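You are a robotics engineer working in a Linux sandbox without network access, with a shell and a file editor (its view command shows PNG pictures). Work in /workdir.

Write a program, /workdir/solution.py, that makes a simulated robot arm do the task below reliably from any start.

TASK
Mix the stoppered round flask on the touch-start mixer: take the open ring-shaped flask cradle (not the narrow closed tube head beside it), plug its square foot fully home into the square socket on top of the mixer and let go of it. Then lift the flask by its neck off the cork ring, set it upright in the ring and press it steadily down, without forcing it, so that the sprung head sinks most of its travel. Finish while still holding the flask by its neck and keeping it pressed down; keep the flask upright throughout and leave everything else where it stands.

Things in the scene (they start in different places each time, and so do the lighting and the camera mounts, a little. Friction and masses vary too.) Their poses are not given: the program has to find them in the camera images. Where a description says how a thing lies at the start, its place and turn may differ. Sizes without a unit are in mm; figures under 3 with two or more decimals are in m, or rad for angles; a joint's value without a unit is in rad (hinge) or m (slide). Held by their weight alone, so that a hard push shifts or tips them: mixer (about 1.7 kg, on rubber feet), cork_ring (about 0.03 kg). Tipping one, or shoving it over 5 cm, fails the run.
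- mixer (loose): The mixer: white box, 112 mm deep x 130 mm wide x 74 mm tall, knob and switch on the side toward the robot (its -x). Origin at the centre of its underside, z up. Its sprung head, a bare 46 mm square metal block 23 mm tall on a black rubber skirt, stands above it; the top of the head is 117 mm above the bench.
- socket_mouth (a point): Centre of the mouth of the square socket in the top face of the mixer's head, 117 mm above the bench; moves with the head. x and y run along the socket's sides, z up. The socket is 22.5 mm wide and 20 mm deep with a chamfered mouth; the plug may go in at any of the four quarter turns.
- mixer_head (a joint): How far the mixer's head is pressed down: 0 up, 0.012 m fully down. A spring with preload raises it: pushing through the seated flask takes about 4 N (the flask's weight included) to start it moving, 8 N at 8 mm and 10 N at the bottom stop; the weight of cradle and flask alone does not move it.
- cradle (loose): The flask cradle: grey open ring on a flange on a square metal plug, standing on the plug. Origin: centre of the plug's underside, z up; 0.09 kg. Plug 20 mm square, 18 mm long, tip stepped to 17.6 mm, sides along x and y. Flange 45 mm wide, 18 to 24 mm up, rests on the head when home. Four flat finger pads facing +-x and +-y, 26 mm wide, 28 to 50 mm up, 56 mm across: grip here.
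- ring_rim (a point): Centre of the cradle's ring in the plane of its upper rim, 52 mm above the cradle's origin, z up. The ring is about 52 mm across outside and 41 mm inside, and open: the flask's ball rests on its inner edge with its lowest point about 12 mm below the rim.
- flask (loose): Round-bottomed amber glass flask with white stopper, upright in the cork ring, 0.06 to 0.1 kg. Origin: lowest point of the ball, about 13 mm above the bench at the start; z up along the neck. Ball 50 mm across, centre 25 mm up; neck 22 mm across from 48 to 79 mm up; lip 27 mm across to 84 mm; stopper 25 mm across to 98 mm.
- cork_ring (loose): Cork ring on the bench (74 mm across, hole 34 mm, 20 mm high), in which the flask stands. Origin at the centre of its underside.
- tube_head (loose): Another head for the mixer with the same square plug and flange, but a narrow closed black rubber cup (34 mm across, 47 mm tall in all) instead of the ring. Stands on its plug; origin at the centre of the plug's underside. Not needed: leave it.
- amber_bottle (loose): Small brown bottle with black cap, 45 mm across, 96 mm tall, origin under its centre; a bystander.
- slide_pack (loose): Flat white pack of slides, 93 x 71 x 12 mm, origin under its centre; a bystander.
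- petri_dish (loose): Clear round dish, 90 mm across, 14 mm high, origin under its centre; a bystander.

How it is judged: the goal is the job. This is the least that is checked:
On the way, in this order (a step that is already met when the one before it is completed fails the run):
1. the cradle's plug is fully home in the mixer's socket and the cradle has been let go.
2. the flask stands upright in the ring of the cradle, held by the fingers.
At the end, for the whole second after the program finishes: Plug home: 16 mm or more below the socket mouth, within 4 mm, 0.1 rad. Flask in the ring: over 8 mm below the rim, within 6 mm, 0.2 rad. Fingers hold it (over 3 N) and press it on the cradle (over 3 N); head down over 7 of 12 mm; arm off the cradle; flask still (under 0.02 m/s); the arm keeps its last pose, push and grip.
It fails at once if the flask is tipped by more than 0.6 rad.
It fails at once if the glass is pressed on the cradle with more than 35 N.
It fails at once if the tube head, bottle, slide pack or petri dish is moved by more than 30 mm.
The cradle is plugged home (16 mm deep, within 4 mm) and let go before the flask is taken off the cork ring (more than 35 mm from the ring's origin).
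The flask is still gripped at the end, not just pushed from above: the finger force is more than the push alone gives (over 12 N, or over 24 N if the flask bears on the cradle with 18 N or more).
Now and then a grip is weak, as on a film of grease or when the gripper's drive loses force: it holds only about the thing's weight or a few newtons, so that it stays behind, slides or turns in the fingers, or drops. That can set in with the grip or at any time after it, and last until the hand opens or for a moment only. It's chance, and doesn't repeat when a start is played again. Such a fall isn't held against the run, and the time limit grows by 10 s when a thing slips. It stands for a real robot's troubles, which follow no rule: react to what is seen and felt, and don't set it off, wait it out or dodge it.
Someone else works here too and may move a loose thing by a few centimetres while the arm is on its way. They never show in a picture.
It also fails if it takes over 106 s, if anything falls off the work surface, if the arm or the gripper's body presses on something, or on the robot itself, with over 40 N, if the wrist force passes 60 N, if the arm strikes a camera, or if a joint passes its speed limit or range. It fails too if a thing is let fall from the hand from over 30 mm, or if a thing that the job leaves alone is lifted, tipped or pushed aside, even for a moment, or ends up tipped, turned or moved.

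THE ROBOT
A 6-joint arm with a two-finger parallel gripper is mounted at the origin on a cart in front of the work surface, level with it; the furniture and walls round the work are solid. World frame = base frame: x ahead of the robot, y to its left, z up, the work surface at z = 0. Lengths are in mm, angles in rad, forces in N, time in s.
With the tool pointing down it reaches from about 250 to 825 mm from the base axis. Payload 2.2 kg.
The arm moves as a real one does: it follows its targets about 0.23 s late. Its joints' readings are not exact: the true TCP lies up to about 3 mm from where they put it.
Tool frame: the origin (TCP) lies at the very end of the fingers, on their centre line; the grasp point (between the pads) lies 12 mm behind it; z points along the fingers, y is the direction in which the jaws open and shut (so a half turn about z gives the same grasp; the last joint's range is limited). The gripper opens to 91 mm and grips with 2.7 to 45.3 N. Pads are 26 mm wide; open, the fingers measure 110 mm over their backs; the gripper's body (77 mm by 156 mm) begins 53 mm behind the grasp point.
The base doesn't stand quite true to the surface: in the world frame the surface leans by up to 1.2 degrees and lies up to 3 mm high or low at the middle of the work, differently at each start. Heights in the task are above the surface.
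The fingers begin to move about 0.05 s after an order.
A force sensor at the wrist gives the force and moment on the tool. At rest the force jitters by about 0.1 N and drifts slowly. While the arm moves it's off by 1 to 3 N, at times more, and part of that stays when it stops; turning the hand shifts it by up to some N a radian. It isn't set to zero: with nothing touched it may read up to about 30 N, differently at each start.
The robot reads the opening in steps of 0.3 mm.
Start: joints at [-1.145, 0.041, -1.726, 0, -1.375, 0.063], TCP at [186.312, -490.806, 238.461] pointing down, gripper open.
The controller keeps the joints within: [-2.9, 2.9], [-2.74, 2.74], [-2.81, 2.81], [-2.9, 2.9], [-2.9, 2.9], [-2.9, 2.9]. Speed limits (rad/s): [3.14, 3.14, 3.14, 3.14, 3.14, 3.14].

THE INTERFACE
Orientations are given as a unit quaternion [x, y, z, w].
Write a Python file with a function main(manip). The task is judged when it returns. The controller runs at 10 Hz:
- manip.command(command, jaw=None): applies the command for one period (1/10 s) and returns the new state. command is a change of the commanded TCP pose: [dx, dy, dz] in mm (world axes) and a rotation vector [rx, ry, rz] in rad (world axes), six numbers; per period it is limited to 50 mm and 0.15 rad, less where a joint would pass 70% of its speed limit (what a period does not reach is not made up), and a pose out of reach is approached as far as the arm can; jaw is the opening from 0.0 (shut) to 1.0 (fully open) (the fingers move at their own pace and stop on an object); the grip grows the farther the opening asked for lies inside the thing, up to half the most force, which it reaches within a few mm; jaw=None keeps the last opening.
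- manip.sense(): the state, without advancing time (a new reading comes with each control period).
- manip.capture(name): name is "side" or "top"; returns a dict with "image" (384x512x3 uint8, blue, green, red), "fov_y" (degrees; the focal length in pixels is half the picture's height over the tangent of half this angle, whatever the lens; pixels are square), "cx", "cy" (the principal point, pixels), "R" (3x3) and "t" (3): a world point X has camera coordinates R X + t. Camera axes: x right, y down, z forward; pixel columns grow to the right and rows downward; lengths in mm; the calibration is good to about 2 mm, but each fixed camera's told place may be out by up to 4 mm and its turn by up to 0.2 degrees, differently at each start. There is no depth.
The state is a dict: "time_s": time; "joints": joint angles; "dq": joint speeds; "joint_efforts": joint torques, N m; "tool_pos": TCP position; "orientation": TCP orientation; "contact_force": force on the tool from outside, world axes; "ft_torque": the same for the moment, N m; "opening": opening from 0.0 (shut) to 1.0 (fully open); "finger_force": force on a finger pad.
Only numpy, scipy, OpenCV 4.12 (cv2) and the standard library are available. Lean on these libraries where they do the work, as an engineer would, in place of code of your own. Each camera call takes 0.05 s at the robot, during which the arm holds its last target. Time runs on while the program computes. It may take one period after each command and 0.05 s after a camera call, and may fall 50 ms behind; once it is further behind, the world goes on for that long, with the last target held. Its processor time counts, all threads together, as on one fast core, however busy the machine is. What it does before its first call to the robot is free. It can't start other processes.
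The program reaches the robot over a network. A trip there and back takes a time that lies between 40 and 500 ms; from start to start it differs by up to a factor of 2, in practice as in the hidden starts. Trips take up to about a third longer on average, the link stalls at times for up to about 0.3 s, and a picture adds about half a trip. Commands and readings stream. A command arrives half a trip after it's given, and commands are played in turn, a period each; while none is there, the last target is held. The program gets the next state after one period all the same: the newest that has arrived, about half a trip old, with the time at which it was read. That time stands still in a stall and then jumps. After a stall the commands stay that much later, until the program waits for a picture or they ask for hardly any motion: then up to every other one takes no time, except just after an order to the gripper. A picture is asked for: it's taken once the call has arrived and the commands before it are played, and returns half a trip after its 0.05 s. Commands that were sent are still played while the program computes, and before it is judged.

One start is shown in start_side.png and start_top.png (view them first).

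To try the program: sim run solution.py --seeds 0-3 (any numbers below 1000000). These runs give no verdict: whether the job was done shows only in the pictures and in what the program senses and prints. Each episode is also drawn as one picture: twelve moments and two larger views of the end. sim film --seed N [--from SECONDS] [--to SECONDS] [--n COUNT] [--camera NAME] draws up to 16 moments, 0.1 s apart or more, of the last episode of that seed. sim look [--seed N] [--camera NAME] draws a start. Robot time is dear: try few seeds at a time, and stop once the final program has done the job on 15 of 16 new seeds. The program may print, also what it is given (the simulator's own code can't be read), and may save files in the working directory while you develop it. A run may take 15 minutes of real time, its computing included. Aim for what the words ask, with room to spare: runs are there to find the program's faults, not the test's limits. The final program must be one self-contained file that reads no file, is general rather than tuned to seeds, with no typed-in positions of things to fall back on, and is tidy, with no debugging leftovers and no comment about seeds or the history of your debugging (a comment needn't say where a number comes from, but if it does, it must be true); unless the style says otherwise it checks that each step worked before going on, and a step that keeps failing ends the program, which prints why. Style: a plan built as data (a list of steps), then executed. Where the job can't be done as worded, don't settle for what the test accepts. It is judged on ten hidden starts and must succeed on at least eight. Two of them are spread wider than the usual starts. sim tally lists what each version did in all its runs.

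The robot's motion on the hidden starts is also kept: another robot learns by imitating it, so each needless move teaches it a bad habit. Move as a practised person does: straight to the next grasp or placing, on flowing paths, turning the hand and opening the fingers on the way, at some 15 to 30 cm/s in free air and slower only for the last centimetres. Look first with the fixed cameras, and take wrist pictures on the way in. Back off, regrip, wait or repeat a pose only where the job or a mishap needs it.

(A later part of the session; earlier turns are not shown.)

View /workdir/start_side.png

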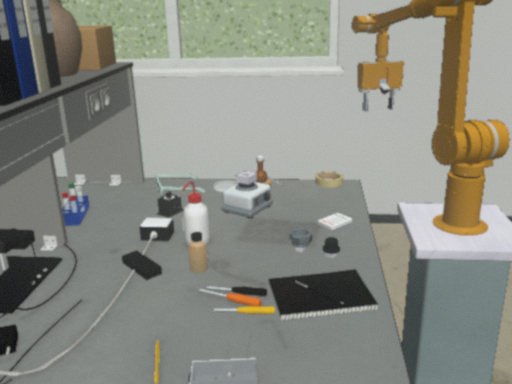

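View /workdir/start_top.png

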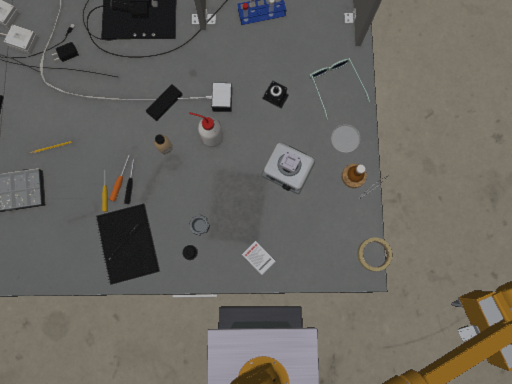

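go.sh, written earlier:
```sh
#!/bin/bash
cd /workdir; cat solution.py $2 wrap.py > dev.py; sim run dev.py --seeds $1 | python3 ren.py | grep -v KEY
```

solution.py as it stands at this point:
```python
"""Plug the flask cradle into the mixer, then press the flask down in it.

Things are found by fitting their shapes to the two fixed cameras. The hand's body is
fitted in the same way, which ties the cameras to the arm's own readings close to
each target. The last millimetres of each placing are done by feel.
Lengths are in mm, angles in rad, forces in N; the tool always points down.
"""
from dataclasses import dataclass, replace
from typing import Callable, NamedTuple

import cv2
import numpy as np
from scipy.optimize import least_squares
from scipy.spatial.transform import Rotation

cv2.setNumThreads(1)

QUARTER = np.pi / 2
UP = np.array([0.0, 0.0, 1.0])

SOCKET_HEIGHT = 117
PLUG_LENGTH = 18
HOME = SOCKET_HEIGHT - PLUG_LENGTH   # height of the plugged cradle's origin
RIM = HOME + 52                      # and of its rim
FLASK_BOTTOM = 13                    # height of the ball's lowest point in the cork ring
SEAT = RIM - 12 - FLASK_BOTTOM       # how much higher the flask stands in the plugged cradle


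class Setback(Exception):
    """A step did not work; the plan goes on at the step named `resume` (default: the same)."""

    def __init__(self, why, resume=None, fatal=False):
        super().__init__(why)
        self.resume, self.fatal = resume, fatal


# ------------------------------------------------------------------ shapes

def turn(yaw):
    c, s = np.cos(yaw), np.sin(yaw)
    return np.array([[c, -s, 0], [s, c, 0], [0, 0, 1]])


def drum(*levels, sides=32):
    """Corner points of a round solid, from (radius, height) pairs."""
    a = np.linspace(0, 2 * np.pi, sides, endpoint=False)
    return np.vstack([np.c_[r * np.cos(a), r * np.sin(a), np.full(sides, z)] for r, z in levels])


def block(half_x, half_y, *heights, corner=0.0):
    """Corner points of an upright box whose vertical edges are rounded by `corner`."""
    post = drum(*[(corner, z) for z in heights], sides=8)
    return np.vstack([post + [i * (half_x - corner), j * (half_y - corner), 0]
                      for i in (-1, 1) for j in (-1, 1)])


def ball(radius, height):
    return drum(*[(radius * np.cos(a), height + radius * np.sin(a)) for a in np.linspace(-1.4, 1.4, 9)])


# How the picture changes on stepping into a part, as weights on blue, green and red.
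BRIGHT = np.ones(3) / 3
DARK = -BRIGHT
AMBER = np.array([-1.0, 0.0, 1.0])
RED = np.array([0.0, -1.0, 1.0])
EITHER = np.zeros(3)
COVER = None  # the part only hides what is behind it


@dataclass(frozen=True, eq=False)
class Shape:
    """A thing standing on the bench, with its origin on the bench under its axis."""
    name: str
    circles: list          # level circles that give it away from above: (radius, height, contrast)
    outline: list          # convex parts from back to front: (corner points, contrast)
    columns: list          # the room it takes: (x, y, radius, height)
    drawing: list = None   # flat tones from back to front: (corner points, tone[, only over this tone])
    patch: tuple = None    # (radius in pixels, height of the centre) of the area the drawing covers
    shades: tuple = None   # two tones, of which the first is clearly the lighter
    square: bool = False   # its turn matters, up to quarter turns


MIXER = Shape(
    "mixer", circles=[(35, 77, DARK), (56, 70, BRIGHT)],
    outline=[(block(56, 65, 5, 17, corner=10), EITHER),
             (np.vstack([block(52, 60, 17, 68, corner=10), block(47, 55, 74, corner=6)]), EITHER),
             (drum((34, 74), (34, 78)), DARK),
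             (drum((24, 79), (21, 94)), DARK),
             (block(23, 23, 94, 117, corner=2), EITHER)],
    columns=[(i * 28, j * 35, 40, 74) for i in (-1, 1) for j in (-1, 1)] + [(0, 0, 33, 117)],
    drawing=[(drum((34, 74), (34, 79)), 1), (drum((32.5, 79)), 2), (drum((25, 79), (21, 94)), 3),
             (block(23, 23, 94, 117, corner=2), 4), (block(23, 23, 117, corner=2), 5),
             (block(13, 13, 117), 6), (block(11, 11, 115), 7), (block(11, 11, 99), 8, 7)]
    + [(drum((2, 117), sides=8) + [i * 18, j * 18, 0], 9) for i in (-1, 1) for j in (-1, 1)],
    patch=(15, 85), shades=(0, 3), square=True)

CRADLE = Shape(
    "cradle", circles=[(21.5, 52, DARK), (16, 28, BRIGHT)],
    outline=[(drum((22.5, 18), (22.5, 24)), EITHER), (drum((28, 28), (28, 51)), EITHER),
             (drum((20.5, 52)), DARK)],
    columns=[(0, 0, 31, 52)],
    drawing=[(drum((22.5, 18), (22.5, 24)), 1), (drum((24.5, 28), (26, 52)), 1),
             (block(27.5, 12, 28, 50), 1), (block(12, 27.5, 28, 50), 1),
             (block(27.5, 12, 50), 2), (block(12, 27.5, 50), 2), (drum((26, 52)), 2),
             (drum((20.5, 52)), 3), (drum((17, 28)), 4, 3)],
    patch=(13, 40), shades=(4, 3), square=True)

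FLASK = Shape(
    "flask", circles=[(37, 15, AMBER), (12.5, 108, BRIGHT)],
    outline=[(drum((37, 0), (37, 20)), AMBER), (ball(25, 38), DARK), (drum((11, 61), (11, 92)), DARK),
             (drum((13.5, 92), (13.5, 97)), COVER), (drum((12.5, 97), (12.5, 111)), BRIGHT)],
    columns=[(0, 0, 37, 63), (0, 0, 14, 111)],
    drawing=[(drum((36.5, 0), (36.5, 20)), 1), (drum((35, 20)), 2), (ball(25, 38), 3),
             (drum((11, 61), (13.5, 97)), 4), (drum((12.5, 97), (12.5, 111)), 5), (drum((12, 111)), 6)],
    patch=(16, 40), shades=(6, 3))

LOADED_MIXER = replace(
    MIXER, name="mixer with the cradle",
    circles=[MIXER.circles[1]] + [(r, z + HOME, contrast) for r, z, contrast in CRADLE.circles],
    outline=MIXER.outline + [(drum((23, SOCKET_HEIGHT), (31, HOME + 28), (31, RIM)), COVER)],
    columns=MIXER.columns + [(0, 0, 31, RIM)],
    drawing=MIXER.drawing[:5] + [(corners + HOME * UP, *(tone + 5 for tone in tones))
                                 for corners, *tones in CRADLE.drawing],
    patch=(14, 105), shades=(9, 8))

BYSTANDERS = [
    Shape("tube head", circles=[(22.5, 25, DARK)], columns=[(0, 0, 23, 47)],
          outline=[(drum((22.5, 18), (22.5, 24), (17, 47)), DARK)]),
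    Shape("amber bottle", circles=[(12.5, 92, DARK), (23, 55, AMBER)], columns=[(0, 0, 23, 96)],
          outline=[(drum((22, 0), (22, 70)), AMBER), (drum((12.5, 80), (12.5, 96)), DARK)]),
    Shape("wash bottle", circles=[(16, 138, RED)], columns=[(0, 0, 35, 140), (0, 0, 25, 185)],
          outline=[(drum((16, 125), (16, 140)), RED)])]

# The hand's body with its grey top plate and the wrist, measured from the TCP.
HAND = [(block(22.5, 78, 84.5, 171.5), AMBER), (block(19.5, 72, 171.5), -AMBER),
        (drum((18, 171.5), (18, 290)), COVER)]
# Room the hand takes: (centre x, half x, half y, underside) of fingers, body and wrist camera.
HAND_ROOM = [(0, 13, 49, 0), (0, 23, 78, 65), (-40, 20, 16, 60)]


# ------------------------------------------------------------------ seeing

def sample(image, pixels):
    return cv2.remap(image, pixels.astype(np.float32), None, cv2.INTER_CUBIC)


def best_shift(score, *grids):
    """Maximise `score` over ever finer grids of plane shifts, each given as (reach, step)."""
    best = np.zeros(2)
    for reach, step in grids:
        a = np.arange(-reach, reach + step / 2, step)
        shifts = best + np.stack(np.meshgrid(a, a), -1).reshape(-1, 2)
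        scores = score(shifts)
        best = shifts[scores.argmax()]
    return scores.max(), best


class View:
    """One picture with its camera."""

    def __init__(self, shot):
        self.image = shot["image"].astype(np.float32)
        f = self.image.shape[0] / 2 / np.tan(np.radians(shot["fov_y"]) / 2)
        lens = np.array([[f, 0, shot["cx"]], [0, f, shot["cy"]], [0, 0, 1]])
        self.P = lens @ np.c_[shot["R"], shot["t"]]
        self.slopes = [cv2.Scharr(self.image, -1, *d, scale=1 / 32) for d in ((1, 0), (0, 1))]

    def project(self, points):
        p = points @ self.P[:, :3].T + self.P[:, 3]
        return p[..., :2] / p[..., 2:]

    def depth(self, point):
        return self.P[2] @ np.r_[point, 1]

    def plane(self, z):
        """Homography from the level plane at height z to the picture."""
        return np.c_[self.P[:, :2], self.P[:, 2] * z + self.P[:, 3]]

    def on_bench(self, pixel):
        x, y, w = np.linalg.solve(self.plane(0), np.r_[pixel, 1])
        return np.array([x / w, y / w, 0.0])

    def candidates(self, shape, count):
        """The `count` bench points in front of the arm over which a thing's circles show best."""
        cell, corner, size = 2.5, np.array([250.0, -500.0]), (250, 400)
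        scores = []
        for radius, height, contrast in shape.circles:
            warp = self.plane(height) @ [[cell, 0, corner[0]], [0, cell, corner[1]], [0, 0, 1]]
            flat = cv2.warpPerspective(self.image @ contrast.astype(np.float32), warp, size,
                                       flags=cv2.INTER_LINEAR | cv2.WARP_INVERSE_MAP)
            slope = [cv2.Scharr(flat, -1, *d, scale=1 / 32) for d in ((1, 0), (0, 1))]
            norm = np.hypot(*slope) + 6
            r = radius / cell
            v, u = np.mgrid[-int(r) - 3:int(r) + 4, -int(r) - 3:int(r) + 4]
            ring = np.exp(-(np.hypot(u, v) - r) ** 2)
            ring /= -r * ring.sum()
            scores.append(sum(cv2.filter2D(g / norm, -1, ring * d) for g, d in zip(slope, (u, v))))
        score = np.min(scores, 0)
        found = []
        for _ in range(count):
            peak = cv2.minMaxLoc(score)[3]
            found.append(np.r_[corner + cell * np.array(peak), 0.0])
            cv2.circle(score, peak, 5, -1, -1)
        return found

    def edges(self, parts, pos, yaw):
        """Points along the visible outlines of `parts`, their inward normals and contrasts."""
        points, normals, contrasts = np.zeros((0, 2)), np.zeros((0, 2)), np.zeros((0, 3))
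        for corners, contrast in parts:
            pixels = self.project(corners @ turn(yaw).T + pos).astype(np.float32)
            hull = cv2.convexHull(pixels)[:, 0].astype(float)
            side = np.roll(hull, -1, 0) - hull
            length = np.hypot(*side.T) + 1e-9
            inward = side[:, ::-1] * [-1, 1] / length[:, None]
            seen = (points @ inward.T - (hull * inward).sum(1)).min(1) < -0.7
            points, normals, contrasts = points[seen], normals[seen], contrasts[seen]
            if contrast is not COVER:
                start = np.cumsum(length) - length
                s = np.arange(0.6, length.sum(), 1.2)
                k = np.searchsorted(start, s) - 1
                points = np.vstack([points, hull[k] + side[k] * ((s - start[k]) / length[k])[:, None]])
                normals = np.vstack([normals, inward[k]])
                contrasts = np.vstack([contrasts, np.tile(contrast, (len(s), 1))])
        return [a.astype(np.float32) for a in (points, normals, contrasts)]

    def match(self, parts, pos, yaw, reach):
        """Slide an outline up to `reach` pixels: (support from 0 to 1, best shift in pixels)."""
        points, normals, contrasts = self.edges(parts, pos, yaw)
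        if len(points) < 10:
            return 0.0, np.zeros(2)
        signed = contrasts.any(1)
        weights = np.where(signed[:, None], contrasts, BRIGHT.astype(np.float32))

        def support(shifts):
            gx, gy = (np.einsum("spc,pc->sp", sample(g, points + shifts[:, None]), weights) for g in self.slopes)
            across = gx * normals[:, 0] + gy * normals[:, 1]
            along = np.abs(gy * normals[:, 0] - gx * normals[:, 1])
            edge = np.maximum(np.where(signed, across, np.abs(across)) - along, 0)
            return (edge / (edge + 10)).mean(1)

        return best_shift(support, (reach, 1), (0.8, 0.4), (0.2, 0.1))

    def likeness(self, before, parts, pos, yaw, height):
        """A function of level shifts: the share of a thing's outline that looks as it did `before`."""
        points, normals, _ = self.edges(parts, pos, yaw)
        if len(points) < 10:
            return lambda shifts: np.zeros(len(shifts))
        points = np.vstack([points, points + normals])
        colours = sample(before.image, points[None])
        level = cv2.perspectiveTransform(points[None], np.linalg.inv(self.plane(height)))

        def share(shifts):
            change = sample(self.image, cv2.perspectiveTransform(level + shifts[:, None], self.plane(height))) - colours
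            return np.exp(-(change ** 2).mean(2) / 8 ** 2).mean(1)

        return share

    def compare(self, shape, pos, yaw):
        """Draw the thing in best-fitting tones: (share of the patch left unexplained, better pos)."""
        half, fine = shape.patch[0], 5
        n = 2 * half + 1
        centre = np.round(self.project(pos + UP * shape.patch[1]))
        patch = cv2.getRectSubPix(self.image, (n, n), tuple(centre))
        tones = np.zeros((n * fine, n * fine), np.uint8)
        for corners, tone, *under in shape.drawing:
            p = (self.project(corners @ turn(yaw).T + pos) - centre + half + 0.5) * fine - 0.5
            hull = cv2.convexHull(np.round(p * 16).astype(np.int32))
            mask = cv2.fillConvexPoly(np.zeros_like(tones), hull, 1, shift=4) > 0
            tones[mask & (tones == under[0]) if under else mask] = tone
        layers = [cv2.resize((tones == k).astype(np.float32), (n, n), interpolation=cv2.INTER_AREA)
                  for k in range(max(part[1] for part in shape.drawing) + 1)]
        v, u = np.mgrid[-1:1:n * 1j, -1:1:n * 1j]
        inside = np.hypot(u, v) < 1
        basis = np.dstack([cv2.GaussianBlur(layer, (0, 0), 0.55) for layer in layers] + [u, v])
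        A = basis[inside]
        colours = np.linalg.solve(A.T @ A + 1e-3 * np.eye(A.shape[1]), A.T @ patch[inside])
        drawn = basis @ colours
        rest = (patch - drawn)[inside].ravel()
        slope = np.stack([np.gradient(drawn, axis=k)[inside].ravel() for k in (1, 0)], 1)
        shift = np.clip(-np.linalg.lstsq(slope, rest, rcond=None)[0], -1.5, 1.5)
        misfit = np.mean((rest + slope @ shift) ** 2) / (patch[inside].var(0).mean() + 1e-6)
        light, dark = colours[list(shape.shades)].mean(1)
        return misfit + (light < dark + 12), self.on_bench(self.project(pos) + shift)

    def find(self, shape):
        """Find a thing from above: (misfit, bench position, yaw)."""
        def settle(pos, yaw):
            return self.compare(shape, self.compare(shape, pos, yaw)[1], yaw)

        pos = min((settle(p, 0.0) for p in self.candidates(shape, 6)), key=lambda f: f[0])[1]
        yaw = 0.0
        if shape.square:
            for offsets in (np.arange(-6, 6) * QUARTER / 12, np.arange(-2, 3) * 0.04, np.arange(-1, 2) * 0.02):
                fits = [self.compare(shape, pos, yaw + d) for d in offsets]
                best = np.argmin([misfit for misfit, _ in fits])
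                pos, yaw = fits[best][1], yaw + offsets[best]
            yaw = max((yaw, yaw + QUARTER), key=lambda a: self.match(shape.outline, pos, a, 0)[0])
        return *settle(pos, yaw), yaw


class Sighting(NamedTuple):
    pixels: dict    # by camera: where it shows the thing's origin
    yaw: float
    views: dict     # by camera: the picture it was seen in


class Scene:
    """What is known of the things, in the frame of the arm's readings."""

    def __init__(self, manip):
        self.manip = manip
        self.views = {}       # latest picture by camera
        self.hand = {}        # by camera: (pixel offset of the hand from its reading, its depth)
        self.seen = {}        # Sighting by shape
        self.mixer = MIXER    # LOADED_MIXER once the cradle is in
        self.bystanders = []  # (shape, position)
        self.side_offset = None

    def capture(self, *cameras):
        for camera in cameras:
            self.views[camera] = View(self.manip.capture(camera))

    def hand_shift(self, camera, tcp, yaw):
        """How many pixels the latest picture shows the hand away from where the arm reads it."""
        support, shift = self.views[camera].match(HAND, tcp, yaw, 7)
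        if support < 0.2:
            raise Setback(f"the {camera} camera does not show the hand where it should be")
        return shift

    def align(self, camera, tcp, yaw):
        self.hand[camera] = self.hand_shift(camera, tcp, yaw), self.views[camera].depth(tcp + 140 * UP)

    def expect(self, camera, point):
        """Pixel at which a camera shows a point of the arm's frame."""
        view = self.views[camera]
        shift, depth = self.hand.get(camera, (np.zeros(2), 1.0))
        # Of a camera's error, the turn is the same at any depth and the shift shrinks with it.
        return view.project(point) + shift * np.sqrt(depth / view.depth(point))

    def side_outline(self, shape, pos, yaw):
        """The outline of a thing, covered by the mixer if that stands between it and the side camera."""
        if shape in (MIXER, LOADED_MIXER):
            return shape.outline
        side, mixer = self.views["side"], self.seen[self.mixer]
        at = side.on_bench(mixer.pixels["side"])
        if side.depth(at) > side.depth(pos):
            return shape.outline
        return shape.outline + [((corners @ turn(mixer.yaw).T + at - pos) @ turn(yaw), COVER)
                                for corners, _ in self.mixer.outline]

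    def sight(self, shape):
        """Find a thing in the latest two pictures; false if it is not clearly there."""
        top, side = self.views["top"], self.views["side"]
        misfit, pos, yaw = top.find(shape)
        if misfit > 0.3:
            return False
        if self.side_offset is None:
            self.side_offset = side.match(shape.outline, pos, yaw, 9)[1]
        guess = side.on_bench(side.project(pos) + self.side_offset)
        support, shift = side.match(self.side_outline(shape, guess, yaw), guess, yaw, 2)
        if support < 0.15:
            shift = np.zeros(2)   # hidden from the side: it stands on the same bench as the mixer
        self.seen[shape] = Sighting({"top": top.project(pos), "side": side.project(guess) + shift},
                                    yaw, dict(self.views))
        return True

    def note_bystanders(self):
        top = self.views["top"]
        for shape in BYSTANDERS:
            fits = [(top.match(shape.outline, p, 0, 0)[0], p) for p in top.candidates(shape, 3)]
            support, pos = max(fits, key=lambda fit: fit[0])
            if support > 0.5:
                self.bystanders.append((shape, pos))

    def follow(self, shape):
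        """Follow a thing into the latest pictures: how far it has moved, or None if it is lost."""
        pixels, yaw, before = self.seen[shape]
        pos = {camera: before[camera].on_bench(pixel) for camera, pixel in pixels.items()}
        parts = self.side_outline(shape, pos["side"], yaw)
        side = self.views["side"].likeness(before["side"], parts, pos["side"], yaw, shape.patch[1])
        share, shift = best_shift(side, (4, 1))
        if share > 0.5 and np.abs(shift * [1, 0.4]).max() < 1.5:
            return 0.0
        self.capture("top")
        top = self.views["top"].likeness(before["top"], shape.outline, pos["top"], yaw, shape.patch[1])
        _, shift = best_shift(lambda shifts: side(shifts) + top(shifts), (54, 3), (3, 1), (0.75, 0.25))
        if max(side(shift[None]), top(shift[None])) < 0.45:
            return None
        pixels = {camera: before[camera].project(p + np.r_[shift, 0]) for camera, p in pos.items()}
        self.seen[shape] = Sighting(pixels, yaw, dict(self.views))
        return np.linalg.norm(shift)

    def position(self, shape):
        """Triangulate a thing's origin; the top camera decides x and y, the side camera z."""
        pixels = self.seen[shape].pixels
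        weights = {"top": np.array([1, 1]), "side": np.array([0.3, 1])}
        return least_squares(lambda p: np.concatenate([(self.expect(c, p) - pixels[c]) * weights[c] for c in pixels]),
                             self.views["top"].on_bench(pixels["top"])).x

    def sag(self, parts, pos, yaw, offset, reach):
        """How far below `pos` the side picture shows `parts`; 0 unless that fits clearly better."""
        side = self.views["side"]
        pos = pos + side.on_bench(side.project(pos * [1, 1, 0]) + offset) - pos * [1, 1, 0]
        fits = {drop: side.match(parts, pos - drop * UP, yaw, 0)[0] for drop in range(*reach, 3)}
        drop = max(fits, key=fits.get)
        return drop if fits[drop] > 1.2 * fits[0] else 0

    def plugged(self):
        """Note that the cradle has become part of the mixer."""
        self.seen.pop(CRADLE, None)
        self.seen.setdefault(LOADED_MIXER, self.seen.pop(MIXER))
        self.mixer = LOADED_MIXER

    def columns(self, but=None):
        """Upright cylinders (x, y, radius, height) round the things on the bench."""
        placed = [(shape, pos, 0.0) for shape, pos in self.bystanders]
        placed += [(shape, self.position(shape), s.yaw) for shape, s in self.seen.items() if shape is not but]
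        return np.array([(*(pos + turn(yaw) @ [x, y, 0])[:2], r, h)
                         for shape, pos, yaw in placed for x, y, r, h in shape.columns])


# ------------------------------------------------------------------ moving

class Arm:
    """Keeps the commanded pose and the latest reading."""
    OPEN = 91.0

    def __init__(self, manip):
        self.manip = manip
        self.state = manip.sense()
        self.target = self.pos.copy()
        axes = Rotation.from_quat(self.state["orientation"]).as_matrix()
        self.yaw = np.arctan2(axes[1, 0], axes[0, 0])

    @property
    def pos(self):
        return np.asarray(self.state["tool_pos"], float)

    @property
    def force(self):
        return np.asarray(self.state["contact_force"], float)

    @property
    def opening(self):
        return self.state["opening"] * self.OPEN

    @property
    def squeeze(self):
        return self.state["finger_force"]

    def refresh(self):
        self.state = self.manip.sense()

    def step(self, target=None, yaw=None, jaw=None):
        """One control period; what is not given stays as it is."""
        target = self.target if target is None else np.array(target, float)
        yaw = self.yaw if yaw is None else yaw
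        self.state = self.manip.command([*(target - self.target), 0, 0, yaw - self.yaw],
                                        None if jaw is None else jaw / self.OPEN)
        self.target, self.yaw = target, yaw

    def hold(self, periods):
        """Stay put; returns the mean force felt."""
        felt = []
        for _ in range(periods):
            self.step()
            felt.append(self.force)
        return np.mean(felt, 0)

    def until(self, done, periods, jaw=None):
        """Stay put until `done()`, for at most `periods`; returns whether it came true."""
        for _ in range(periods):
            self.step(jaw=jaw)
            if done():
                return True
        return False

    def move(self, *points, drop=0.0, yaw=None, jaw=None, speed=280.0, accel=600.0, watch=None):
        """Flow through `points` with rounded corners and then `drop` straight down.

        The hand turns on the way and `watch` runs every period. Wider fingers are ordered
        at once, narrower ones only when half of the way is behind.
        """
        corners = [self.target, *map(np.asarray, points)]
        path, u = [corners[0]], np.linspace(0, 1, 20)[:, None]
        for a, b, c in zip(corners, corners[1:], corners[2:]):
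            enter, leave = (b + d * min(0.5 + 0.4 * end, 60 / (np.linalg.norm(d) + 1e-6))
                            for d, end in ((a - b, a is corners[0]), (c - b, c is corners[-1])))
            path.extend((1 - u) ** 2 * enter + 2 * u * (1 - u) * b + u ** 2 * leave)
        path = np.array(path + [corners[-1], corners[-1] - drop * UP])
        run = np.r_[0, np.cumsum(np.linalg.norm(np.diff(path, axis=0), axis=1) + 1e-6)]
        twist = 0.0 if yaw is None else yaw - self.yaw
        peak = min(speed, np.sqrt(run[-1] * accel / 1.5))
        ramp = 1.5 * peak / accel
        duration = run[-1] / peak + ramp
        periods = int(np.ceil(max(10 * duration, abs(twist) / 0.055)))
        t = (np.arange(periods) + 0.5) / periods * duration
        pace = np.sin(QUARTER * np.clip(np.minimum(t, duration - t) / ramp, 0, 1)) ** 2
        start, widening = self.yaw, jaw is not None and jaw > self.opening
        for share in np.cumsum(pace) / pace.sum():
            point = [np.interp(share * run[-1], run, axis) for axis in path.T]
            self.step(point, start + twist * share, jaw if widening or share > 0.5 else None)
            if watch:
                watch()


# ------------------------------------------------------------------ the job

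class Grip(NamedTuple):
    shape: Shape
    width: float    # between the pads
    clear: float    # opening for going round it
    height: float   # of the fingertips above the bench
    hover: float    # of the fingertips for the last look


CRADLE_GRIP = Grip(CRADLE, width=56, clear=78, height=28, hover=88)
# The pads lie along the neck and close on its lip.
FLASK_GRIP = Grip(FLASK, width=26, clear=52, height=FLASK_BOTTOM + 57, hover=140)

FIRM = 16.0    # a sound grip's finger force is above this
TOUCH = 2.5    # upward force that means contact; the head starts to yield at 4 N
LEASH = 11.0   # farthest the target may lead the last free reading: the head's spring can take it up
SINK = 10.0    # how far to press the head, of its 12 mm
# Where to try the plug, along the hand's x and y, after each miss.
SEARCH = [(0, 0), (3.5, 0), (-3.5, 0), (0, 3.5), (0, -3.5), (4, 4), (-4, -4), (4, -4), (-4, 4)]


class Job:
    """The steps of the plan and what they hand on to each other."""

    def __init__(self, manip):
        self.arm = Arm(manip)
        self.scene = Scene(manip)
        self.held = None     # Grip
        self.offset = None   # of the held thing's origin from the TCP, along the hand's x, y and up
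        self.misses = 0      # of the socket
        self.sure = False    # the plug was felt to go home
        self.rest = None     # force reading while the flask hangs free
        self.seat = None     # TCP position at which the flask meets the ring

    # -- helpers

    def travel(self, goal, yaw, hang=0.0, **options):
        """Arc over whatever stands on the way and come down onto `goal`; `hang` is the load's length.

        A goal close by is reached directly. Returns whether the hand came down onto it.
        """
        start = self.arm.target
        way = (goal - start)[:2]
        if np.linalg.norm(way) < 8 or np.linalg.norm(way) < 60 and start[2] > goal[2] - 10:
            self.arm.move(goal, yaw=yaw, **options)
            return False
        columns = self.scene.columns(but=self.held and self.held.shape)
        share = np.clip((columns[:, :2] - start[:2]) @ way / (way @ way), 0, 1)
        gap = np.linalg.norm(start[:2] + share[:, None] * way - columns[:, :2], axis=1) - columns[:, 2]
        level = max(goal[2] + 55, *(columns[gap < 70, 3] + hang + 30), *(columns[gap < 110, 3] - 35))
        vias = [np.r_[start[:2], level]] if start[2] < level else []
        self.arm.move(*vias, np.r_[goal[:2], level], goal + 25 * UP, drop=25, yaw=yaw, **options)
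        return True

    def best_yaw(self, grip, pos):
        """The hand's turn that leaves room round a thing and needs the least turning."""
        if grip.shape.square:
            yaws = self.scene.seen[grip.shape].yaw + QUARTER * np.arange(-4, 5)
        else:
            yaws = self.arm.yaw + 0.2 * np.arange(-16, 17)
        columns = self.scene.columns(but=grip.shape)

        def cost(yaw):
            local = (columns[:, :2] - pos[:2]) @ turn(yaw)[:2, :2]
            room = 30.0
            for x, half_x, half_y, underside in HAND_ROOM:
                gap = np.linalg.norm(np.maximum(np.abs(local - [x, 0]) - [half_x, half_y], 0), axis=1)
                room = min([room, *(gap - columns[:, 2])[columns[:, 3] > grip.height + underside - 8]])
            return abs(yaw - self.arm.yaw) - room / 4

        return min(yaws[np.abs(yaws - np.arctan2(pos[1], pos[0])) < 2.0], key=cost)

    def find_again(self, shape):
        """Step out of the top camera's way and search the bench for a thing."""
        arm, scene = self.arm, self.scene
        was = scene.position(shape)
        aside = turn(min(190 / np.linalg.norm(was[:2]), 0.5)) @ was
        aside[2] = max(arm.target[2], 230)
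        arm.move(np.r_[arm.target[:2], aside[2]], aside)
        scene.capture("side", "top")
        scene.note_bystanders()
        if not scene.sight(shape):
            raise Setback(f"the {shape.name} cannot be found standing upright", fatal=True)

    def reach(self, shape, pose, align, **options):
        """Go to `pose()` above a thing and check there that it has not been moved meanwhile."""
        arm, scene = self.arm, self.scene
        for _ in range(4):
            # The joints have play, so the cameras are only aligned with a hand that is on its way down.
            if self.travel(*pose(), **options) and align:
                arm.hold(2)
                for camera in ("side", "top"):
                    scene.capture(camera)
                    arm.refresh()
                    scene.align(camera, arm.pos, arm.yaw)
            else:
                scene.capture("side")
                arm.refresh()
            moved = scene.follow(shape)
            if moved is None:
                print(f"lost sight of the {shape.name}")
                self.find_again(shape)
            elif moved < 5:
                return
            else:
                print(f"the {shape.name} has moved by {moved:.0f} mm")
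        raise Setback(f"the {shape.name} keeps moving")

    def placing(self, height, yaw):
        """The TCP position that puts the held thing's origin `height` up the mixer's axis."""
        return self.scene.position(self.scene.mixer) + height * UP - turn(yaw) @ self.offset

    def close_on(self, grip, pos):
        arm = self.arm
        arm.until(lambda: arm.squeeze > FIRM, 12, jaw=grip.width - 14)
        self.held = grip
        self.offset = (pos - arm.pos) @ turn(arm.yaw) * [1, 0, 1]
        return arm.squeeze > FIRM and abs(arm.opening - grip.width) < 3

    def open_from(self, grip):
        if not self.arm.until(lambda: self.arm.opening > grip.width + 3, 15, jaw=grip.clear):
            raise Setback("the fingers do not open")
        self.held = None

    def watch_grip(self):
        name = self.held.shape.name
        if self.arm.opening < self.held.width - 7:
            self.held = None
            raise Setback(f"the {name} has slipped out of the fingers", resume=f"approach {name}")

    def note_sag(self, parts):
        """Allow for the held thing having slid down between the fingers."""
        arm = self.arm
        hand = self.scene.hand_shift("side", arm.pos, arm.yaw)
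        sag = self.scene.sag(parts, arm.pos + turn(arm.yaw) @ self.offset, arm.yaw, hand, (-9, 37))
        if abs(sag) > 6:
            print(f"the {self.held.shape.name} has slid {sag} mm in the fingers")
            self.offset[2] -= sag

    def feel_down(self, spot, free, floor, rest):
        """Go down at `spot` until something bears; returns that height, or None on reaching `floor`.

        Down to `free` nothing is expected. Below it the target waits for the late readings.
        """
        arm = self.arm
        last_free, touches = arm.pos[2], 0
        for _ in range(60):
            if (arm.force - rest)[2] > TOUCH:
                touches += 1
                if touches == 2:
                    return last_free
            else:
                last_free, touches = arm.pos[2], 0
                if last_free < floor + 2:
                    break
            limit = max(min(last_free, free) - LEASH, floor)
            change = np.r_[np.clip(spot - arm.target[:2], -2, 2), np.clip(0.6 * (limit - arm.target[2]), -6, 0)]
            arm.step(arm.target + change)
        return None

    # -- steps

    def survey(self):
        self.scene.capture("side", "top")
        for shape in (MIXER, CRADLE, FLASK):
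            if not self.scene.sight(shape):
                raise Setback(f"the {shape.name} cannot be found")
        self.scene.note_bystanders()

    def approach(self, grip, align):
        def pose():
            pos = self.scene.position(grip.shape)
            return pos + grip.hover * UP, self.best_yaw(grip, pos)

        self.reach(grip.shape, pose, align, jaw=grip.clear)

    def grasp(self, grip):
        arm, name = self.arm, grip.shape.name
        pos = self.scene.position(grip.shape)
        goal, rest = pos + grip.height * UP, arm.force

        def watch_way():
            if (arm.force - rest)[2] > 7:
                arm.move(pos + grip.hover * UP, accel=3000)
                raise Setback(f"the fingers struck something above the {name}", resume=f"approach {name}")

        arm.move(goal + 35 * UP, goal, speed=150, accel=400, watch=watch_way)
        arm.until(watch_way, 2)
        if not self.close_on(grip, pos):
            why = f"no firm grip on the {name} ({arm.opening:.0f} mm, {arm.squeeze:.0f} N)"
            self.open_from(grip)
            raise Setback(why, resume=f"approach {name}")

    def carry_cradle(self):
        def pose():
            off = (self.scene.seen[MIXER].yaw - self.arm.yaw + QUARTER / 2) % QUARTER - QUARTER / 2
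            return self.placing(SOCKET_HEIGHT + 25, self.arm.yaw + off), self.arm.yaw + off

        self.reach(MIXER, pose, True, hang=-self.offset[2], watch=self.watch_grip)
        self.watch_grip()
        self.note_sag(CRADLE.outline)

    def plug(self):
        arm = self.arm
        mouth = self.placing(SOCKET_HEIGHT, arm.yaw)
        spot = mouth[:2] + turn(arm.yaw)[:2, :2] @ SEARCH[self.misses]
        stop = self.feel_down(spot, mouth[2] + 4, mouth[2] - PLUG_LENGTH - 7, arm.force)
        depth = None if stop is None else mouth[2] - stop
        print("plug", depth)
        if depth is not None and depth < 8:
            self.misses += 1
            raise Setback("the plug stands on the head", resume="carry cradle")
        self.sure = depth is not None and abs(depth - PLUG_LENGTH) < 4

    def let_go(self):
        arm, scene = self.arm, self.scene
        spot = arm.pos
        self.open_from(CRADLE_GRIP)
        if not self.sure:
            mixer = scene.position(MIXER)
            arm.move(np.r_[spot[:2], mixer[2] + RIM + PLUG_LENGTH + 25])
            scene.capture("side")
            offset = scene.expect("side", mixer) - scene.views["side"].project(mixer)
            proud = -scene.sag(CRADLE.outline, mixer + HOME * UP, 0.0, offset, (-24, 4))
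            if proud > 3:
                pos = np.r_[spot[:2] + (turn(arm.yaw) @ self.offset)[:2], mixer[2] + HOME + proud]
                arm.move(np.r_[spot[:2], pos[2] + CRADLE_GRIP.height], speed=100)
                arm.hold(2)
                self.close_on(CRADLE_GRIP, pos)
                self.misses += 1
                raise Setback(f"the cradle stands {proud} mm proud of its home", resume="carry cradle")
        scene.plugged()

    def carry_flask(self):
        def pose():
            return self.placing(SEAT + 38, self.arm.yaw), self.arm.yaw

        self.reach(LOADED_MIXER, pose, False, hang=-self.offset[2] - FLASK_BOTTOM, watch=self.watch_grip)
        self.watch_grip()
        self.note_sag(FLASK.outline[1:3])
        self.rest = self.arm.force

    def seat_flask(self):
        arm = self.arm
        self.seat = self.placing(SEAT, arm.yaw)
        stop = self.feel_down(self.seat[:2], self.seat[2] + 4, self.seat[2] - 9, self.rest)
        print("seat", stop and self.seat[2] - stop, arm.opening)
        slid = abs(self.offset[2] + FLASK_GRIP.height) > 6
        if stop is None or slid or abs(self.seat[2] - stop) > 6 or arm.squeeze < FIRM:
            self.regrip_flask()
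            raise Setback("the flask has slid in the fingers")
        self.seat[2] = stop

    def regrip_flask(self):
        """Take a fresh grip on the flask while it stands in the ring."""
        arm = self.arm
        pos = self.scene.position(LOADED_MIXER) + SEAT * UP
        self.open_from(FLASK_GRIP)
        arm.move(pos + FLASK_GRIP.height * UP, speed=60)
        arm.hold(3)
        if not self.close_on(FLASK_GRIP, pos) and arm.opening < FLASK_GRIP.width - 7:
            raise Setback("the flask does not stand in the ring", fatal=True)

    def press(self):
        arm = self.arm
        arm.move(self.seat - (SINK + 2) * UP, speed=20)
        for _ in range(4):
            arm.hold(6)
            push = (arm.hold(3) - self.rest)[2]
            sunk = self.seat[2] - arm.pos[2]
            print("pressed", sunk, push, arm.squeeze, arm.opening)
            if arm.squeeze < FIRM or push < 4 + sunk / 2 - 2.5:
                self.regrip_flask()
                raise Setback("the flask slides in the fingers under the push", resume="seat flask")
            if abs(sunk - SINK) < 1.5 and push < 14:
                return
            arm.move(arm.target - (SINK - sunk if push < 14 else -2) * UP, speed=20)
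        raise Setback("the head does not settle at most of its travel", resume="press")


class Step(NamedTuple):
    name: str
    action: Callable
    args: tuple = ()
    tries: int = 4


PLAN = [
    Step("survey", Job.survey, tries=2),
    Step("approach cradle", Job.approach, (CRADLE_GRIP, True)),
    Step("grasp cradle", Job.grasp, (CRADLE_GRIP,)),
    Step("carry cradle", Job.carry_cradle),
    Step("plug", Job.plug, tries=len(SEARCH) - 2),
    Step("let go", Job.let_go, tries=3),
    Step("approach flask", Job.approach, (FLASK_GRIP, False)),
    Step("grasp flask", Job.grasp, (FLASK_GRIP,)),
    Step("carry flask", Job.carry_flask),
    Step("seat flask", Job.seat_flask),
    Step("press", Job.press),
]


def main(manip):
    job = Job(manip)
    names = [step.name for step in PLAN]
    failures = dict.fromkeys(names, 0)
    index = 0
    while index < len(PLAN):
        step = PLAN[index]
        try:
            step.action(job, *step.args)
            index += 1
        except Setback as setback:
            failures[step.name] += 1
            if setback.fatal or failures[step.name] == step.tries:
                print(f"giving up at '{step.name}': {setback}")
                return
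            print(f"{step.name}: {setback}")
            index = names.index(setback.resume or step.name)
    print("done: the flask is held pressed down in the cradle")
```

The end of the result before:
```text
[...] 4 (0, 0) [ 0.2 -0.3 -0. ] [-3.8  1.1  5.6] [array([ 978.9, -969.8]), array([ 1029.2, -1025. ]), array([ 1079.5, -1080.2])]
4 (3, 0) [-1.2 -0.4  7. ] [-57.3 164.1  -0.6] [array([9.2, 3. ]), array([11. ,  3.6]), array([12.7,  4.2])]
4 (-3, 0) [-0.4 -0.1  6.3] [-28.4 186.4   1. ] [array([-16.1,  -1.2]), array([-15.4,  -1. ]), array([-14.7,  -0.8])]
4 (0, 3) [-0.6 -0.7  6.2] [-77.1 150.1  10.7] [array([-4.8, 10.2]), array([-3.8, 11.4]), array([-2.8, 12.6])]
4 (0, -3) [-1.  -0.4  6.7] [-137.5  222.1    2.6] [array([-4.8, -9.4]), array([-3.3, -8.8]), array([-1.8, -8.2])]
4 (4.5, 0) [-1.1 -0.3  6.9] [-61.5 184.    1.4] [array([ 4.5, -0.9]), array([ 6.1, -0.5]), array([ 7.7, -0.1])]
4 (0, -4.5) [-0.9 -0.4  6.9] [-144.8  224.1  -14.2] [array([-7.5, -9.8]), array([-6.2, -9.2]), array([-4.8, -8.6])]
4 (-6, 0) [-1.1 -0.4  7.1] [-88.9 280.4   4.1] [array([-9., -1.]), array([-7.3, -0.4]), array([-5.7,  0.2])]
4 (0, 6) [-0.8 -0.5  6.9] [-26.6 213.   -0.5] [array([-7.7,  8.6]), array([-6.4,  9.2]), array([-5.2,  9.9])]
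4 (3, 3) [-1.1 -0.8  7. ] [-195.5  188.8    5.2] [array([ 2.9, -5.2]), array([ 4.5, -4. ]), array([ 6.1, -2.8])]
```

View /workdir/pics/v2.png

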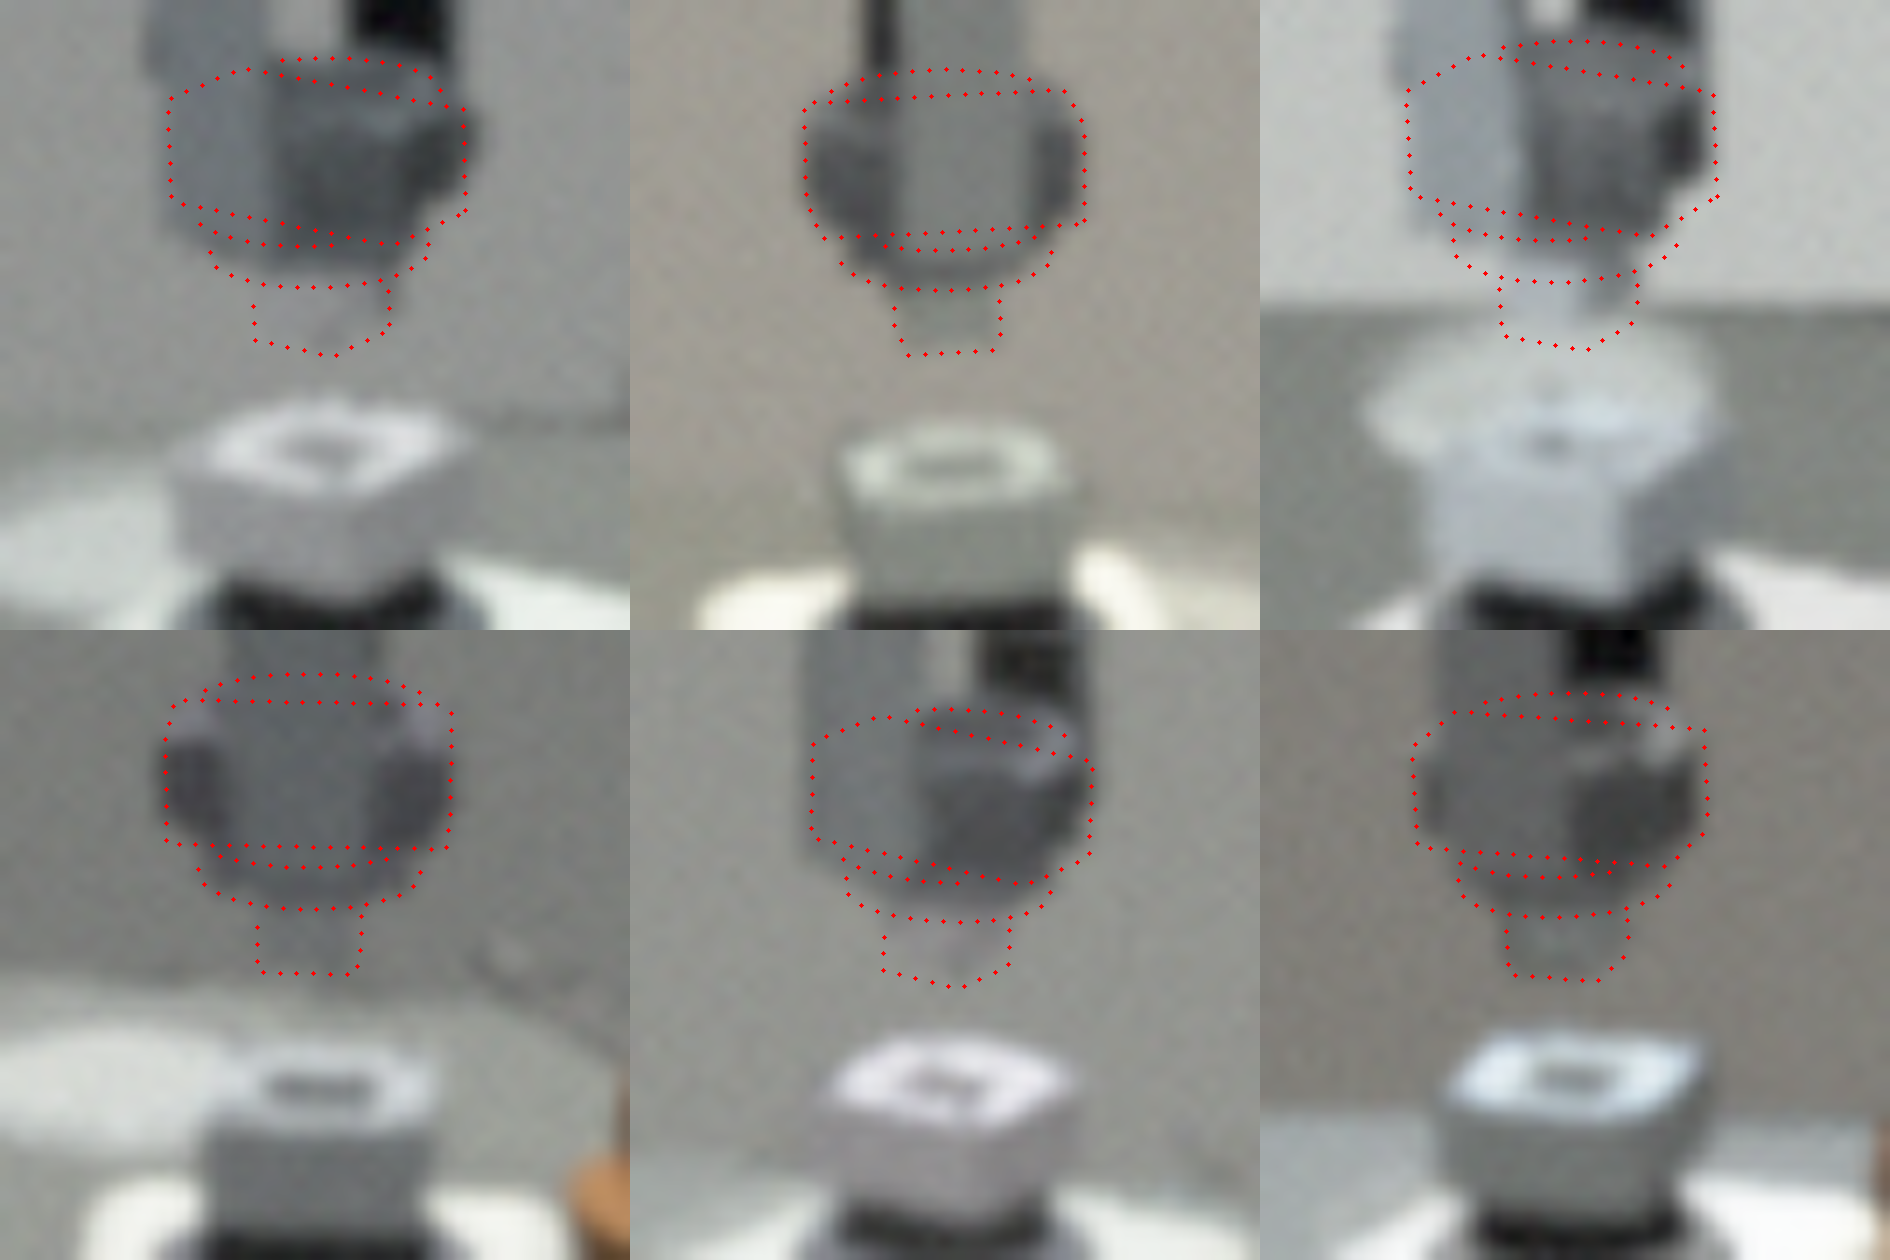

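```bash
cd /workdir; python3 - <<'E'
s=open('solution.py').read()
def rep(a,b):
    global s
    assert s.count(a)==1,a
    s=s.replace(a,b)
def between(a,b,new):
    global s
    i=s.index(a);j=s.index(b,i);s=s[:i]+new+s[j:]
rep('''HAND = [(block(22.5, 78, 84.5, 171.5), AMBER), (block(19.5, 72, 171.5), -AMBER),''','''HAND = [(block(21, 77, 84.5, 170.5, corner=2), AMBER), (block(19, 72, 171.5), -AMBER),''')
rep('''        points = np.vstack([points, points + normals])
''','''        points = np.vstack([points, points + normals])[::1 + len(points) // 150]
''')
rep("best_shift(side, (4, 1))","best_shift(side, (54, 3), (3, 1))")
rep('''        self.state = manip.sense()
        self.target''','''        self.state = manip.sense()
        self.felt = []   # force and moment (N, N mm) of every period
        self.target''')
rep('''        self.target, self.yaw = target, yaw
''','''        self.target, self.yaw = target, yaw
        self.felt.append(np.r_[self.force, 1000 * np.asarray(self.state["ft_torque"])])
''')
between('    def hold(','    def until(','''    def hold(self, periods):
        """Stay put; returns the mean force and moment of the last four periods."""
        for _ in range(periods):
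            self.step()
        return np.mean(self.felt[-4:], 0)

''')
between('FIRM = ','class Job','''FIRM = 16.0      # a sound grip's finger force is above this
TOUCH = 2.5      # upward force that means contact
PRELOAD = 4.0    # push at which the mixer's head starts to sink
SPRING = 0.5     # N more for each mm that it sinks
SINK = 10.0      # how far to press it, of its 12 mm
GIVE = 3.0       # how far the arm stays behind its target under that push
LEASH = 11.0     # farthest the target may lead the last free reading: the head can take that up
SENSOR = 180.0   # height of the force sensor above the TCP


''')
between('        self.misses = 0','    # -- helpers','''        self.rest = None     # force and moment while the held thing hangs free
        self.sure = False    # the plug was felt to go home
        self.seat = None     # TCP position at which the flask meets the ring

''')
between('    def close_on(','    def open_from(','''    def close_on(self, grip, pos):
        """Grip the thing at `pos`, afresh if the fingers meet it but hold it weakly."""
        arm = self.arm
        for _ in range(3):
            firm = arm.until(lambda: arm.squeeze > FIRM, 12, jaw=grip.width - 14)
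            why = f"no firm grip on the {grip.shape.name} ({arm.opening:.0f} mm, {arm.squeeze:.0f} N)"
            met = abs(arm.opening - grip.width) < 3
            if firm and met:
                self.held = grip
                self.offset = (pos - arm.pos) @ turn(arm.yaw) * [1, 0, 1]
                return
            self.open_from(grip)
            if not met:
                break
            print(why)
        raise Setback(why, resume=f"approach {grip.shape.name}")

''')
between('    def feel_down(','    # -- steps','''    def feel_down(self, spot, free, floor):
        """Go down at `spot` until something bears; returns that height, or None on reaching `floor`.

        Nothing is expected above `free`. Below it the target waits for the late readings.
        """
        arm = self.arm
        first = len(arm.felt)
        last_free, touches = arm.pos[2], []
        for _ in range(60):
            limit = max(min(last_free, free) - LEASH, floor)
            change = np.r_[np.clip(spot - arm.target[:2], -2, 2), np.clip(0.5 * (limit - arm.target[2]), -5, 0)]
            arm.step(arm.target + change)
            if self.rest is None:
                if len(arm.felt) == first + 4:   # these readings date from before the descent
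                    self.rest = np.mean(arm.felt[first:], 0)
                continue
            push = arm.force[2] - self.rest[2]
            if push > TOUCH:
                touches.append(arm.pos[2])
                if len(touches) == 2:
                    return np.clip(arm.pos[2] + (push - PRELOAD) / SPRING, touches[0], last_free)
            else:
                last_free, touches = arm.pos[2], []
                if last_free < floor + 2:
                    break
        return None

    def slide_in(self):
        """The plug bears on the head: slide away from the side that touches until the head springs up."""
        arm = self.arm
        lever = SENSOR - self.offset[2]
        start = arm.target
        for _ in range(10):
            fx, fy, fz, mx, my, _ = arm.hold(8) - self.rest
            if fz < TOUCH:
                return
            touch = np.array([-my - lever * fx, mx - lever * fy, 0])
            if np.linalg.norm(arm.target - start) > 9:
                break
            print("slide", touch / fz, fx, fy, fz, arm.pos)
            arm.step(arm.target - 1.8 * touch / np.linalg.norm(touch))
        raise Setback("the plug does not find the socket", resume="carry cradle")

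''')
rep('''        if not self.close_on(grip, pos):
            why = f"no firm grip on the {name} ({arm.opening:.0f} mm, {arm.squeeze:.0f} N)"
            self.open_from(grip)
            raise Setback(why, resume=f"approach {name}")
''','''        self.close_on(grip, pos)
''')
between('    def plug(','    def let_go(','''    def plug(self):
        arm = self.arm
        mouth = self.placing(SOCKET_HEIGHT, arm.yaw)
        spot, self.rest = mouth[:2], None
        for _ in range(4):
            stop = self.feel_down(spot, mouth[2] + 2, mouth[2] - PLUG_LENGTH - 7)
            print("plug", stop and mouth[2] - stop)
            if stop is None or stop < mouth[2] - PLUG_LENGTH / 2:
                self.sure = stop is not None and abs(mouth[2] - stop - PLUG_LENGTH) < 3.5
                return
            self.slide_in()
            spot = arm.pos[:2]
        raise Setback("the plug does not go home", resume="carry cradle")

''')
rep('''                self.misses += 1
''','')
between('    def carry_flask(','class Step(','''    def carry_flask(self):
        def pose():
            return self.placing(SEAT + 35, self.arm.yaw), self.arm.yaw

        try:
            self.reach(LOADED_MIXER, pose, False, hang=-self.offset[2] - FLASK_BOTTOM, watch=self.watch_grip)
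            self.watch_grip()
            self.note_sag(FLASK.outline[1:3])
        except Setback:
            if self.held or np.linalg.norm((self.arm.pos - pose()[0])[:2]) > 10:
                raise
            print("the flask has slipped out above the ring")
            self.regrip_flask()
        else:
            self.rest = None

    def seat_flask(self):
        arm = self.arm
        seat = self.placing(SEAT, arm.yaw)
        stop = self.feel_down(seat[:2], seat[2] + 6, seat[2] - 9)
        print("seat", stop and seat[2] - stop, arm.opening)
        if stop is None or abs(stop + self.offset[2] - self.scene.position(LOADED_MIXER)[2] - SEAT - 1) > 6 \\
                or abs(self.offset[2] + FLASK_GRIP.height) > 6:
            self.regrip_flask()
            raise Setback("the flask has slid in the fingers")
        self.seat = np.r_[seat[:2], stop]

    def press(self):
        arm = self.arm
        goal = self.seat - (SINK + GIVE) * UP
        for _ in range(5):
            arm.move(goal, speed=20)
            push = (arm.hold(10) - self.rest)[2]
            sunk = self.seat[2] - arm.pos[2]
            short = max(SINK - sunk, SINK - (push - PRELOAD) / SPRING)
            print("pressed", sunk, push, arm.squeeze, arm.opening)
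            if arm.squeeze < FIRM or arm.opening < FLASK_GRIP.width - 7 or short > 1.5 and sunk + short > SINK + 5:
                self.regrip_flask()
                raise Setback("the flask slides in the fingers under the push", resume="seat flask")
            if push > 15:
                short = -1.5
            elif short < 1.5:
                return
            goal = goal - short * UP
        raise Setback("the head does not settle at most of its travel")


''')
rep('''    # -- steps
''','''    def regrip_flask(self):
        """Take a fresh grip on the flask while it stands in the ring."""
        arm = self.arm
        pos = self.scene.position(LOADED_MIXER) + SEAT * UP
        goal = pos + FLASK_GRIP.height * UP
        if arm.target[2] < goal[2]:
            arm.move(np.r_[arm.target[:2], goal[2]], speed=40)   # let the head come up before letting go
        self.open_from(FLASK_GRIP)
        arm.move(goal, speed=80)
        self.rest = arm.hold(5) - [0, 0, FLASK_WEIGHT, 0, 0, 0]
        try:
            self.close_on(FLASK_GRIP, pos)
        except Setback as setback:
            raise Setback(f"{setback} in the ring", fatal=True)

    # -- steps
''')
rep('''SENSOR = 180.0 ''','''FLASK_WEIGHT = 0.8
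SENSOR = 180.0 ''')
rep('tries=len(SEARCH) - 2','tries=3')
open('solution.py','w').write(s)
E
./go.sh 2-7
```

```text
seed 2: ran (28.94 s, 0.13 s of it while the program computed)
  peaks (forces smoothed over 0.04 s; joint_speed as a share of its limit): {'wrist_N': 8.11, 'joint_speed': 0.21}; upsets: ['cradle was moved 19 mm at 4.5 s']
  printed:
    6.6 the cradle has moved by 19 mm
    16.0 plug 21.310786196339194
    26.0 seat -1.5749054125601845 25.39171046868156
    27.3 pressed 10.370183990792526 8.92734397727656 22.647477239370346 25.39171046868156
    27.3 done: the flask is held pressed down in the cradle
    survey@0.0 approach_cradle@0.9 grasp_cradle@7.7 carry_cradle@9.6 plug@13.2 let_go@16.0 approach_flask@16.6 grasp_flask@19.2 carry_flask@21.3 seat_flask@24.5 press@26.0
seed 3: ran (28.1 s, 0.14 s of it while the program computed)
  peaks (forces smoothed over 0.04 s; joint_speed as a share of its limit): {'wrist_N': 8.15, 'joint_speed': 0.21}; upsets: ['cradle was moved 25 mm at 3.9 s']
  printed:
    6.5 the cradle has moved by 24 mm
    15.6 plug 15.350074207406578
    25.1 seat -2.2873726531982186 25.085786246167324
    26.4 pressed 10.211704930461451 8.805754252959698 22.71602561697364 24.779862023653088
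    26.4 done: the flask is held pressed down in the cradle
    survey@0.0 approach_cradle@1.0 grasp_cradle@7.7 carry_cradle@9.6 plug@13.1 let_go@15.6 approach_flask@16.2 grasp_flask@18.6 carry_flask@20.7 seat_flask@23.7 press@25.1
seed 4: ran (26.35 s, 0.15 s of it while the program computed)
  peaks (forces smoothed over 0.04 s; joint_speed as a share of its limit): {'wrist_N': 8.31, 'joint_speed': 0.23}
  printed:
    14.3 plug 18.264501622843767
    23.4 seat -3.15447472314969 25.69763469119579
    24.7 pressed 10.044821755814922 8.752657481393276 22.62035943567753 25.69763469119579
    24.7 done: the flask is held pressed down in the cradle
    survey@0.0 approach_cradle@1.0 grasp_cradle@6.0 carry_cradle@7.9 plug@11.7 let_go@14.3 approach_flask@14.8 grasp_flask@17.2 carry_flask@19.2 seat_flask@22.0 press@23.4
seed 5: ran (26.25 s, 0.17 s of it while the program computed)
  peaks (forces smoothed over 0.04 s; joint_speed as a share of its limit): {'wrist_N': 8.33, 'joint_speed': 0.22}
  printed:
    11.5 plug -1.8633204735149889
    12.2 slide [15.5  4.4  0. ] -2.104016216293459 0.36165867209118474 7.67898166273798 [663.8 -71.1 138.6]
    13.1 slide [15.9  2.7  0. ] 1.007362608691008 0.4212869783041313 8.559412527102705 [663.5 -71.1 136.8]
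    15.1 plug 15.446846326526128
    23.3 seat -1.096386916333131 24.779862023653088
    24.7 pressed 10.181622043078903 9.013905617854714 22.64983355998993 24.779862023653088
    24.7 done: the flask is held pressed down in the cradle
    survey@0.0 approach_cradle@0.9 grasp_cradle@5.2 carry_cradle@7.0 plug@10.4 let_go@15.1 approach_flask@15.5 grasp_flask@17.5 carry_flask@19.4 seat_flask@22.0 press@23.3
seed 6: ran (25.17 s, 0.16 s of it while the program computed)
  peaks (forces smoothed over 0.04 s; joint_speed as a share of its limit): {'wrist_N': 8.21, 'joint_speed': 0.25}
  printed:
    13.3 plug 18.256991299590197
    22.2 seat -1.4672591339895291 25.085786246167324
    23.6 pressed 10.76383421595338 9.056705416800176 24.12139244028367 25.085786246167324
    23.6 done: the flask is held pressed down in the cradle
    survey@0.0 approach_cradle@0.9 grasp_cradle@5.7 carry_cradle@7.5 plug@10.8 let_go@13.3 approach_flask@13.8 grasp_flask@16.0 carry_flask@18.1 seat_flask@20.8 press@22.2
seed 7: ran (30.25 s, 0.24 s of it while the program computed)
  peaks (forces smoothed over 0.04 s; joint_speed as a share of its limit): {'wrist_N': 9.12, 'joint_speed': 0.24}
  printed:
    13.3 plug -0.3448015662606565
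    14.1 slide [12.8 -2.6  0. ] -3.1359164471831398 1.0657715936421814 8.349224370716696 [ 696.5 -100.7  140.4]
    15.0 slide [14.7 -3.9  0. ] -0.1621973393660181 1.0051520869195265 9.222283259508544 [ 696.1 -100.6  138.3]
    16.9 plug 14.481346779443811
    27.3 seat -2.540364164199616 24.779862023653088
    28.6 pressed 9.959463853711469 8.895482135402018 22.649885416030884 24.779862023653088
    28.6 done: the flask is held pressed down in the cradle
    survey@0.0 approach_cradle@1.1 grasp_cradle@5.9 carry_cradle@7.8 plug@11.9 let_go@16.9 approach_flask@18.8 grasp_flask@21.0 carry_flask@23.0 seat_flask@25.9 press@27.3
seed 2 drawn, picture: /workdir/pics/film_36_2.png
seed 3 drawn, picture: /workdir/pics/film_36_3.png
seed 4 drawn, picture: /workdir/pics/film_36_4.png
seed 5 drawn, picture: /workdir/pics/film_36_5.png
seed 6 drawn, picture: /workdir/pics/film_36_6.png
seed 7 drawn, picture: /workdir/pics/film_36_7.png
6 run
```

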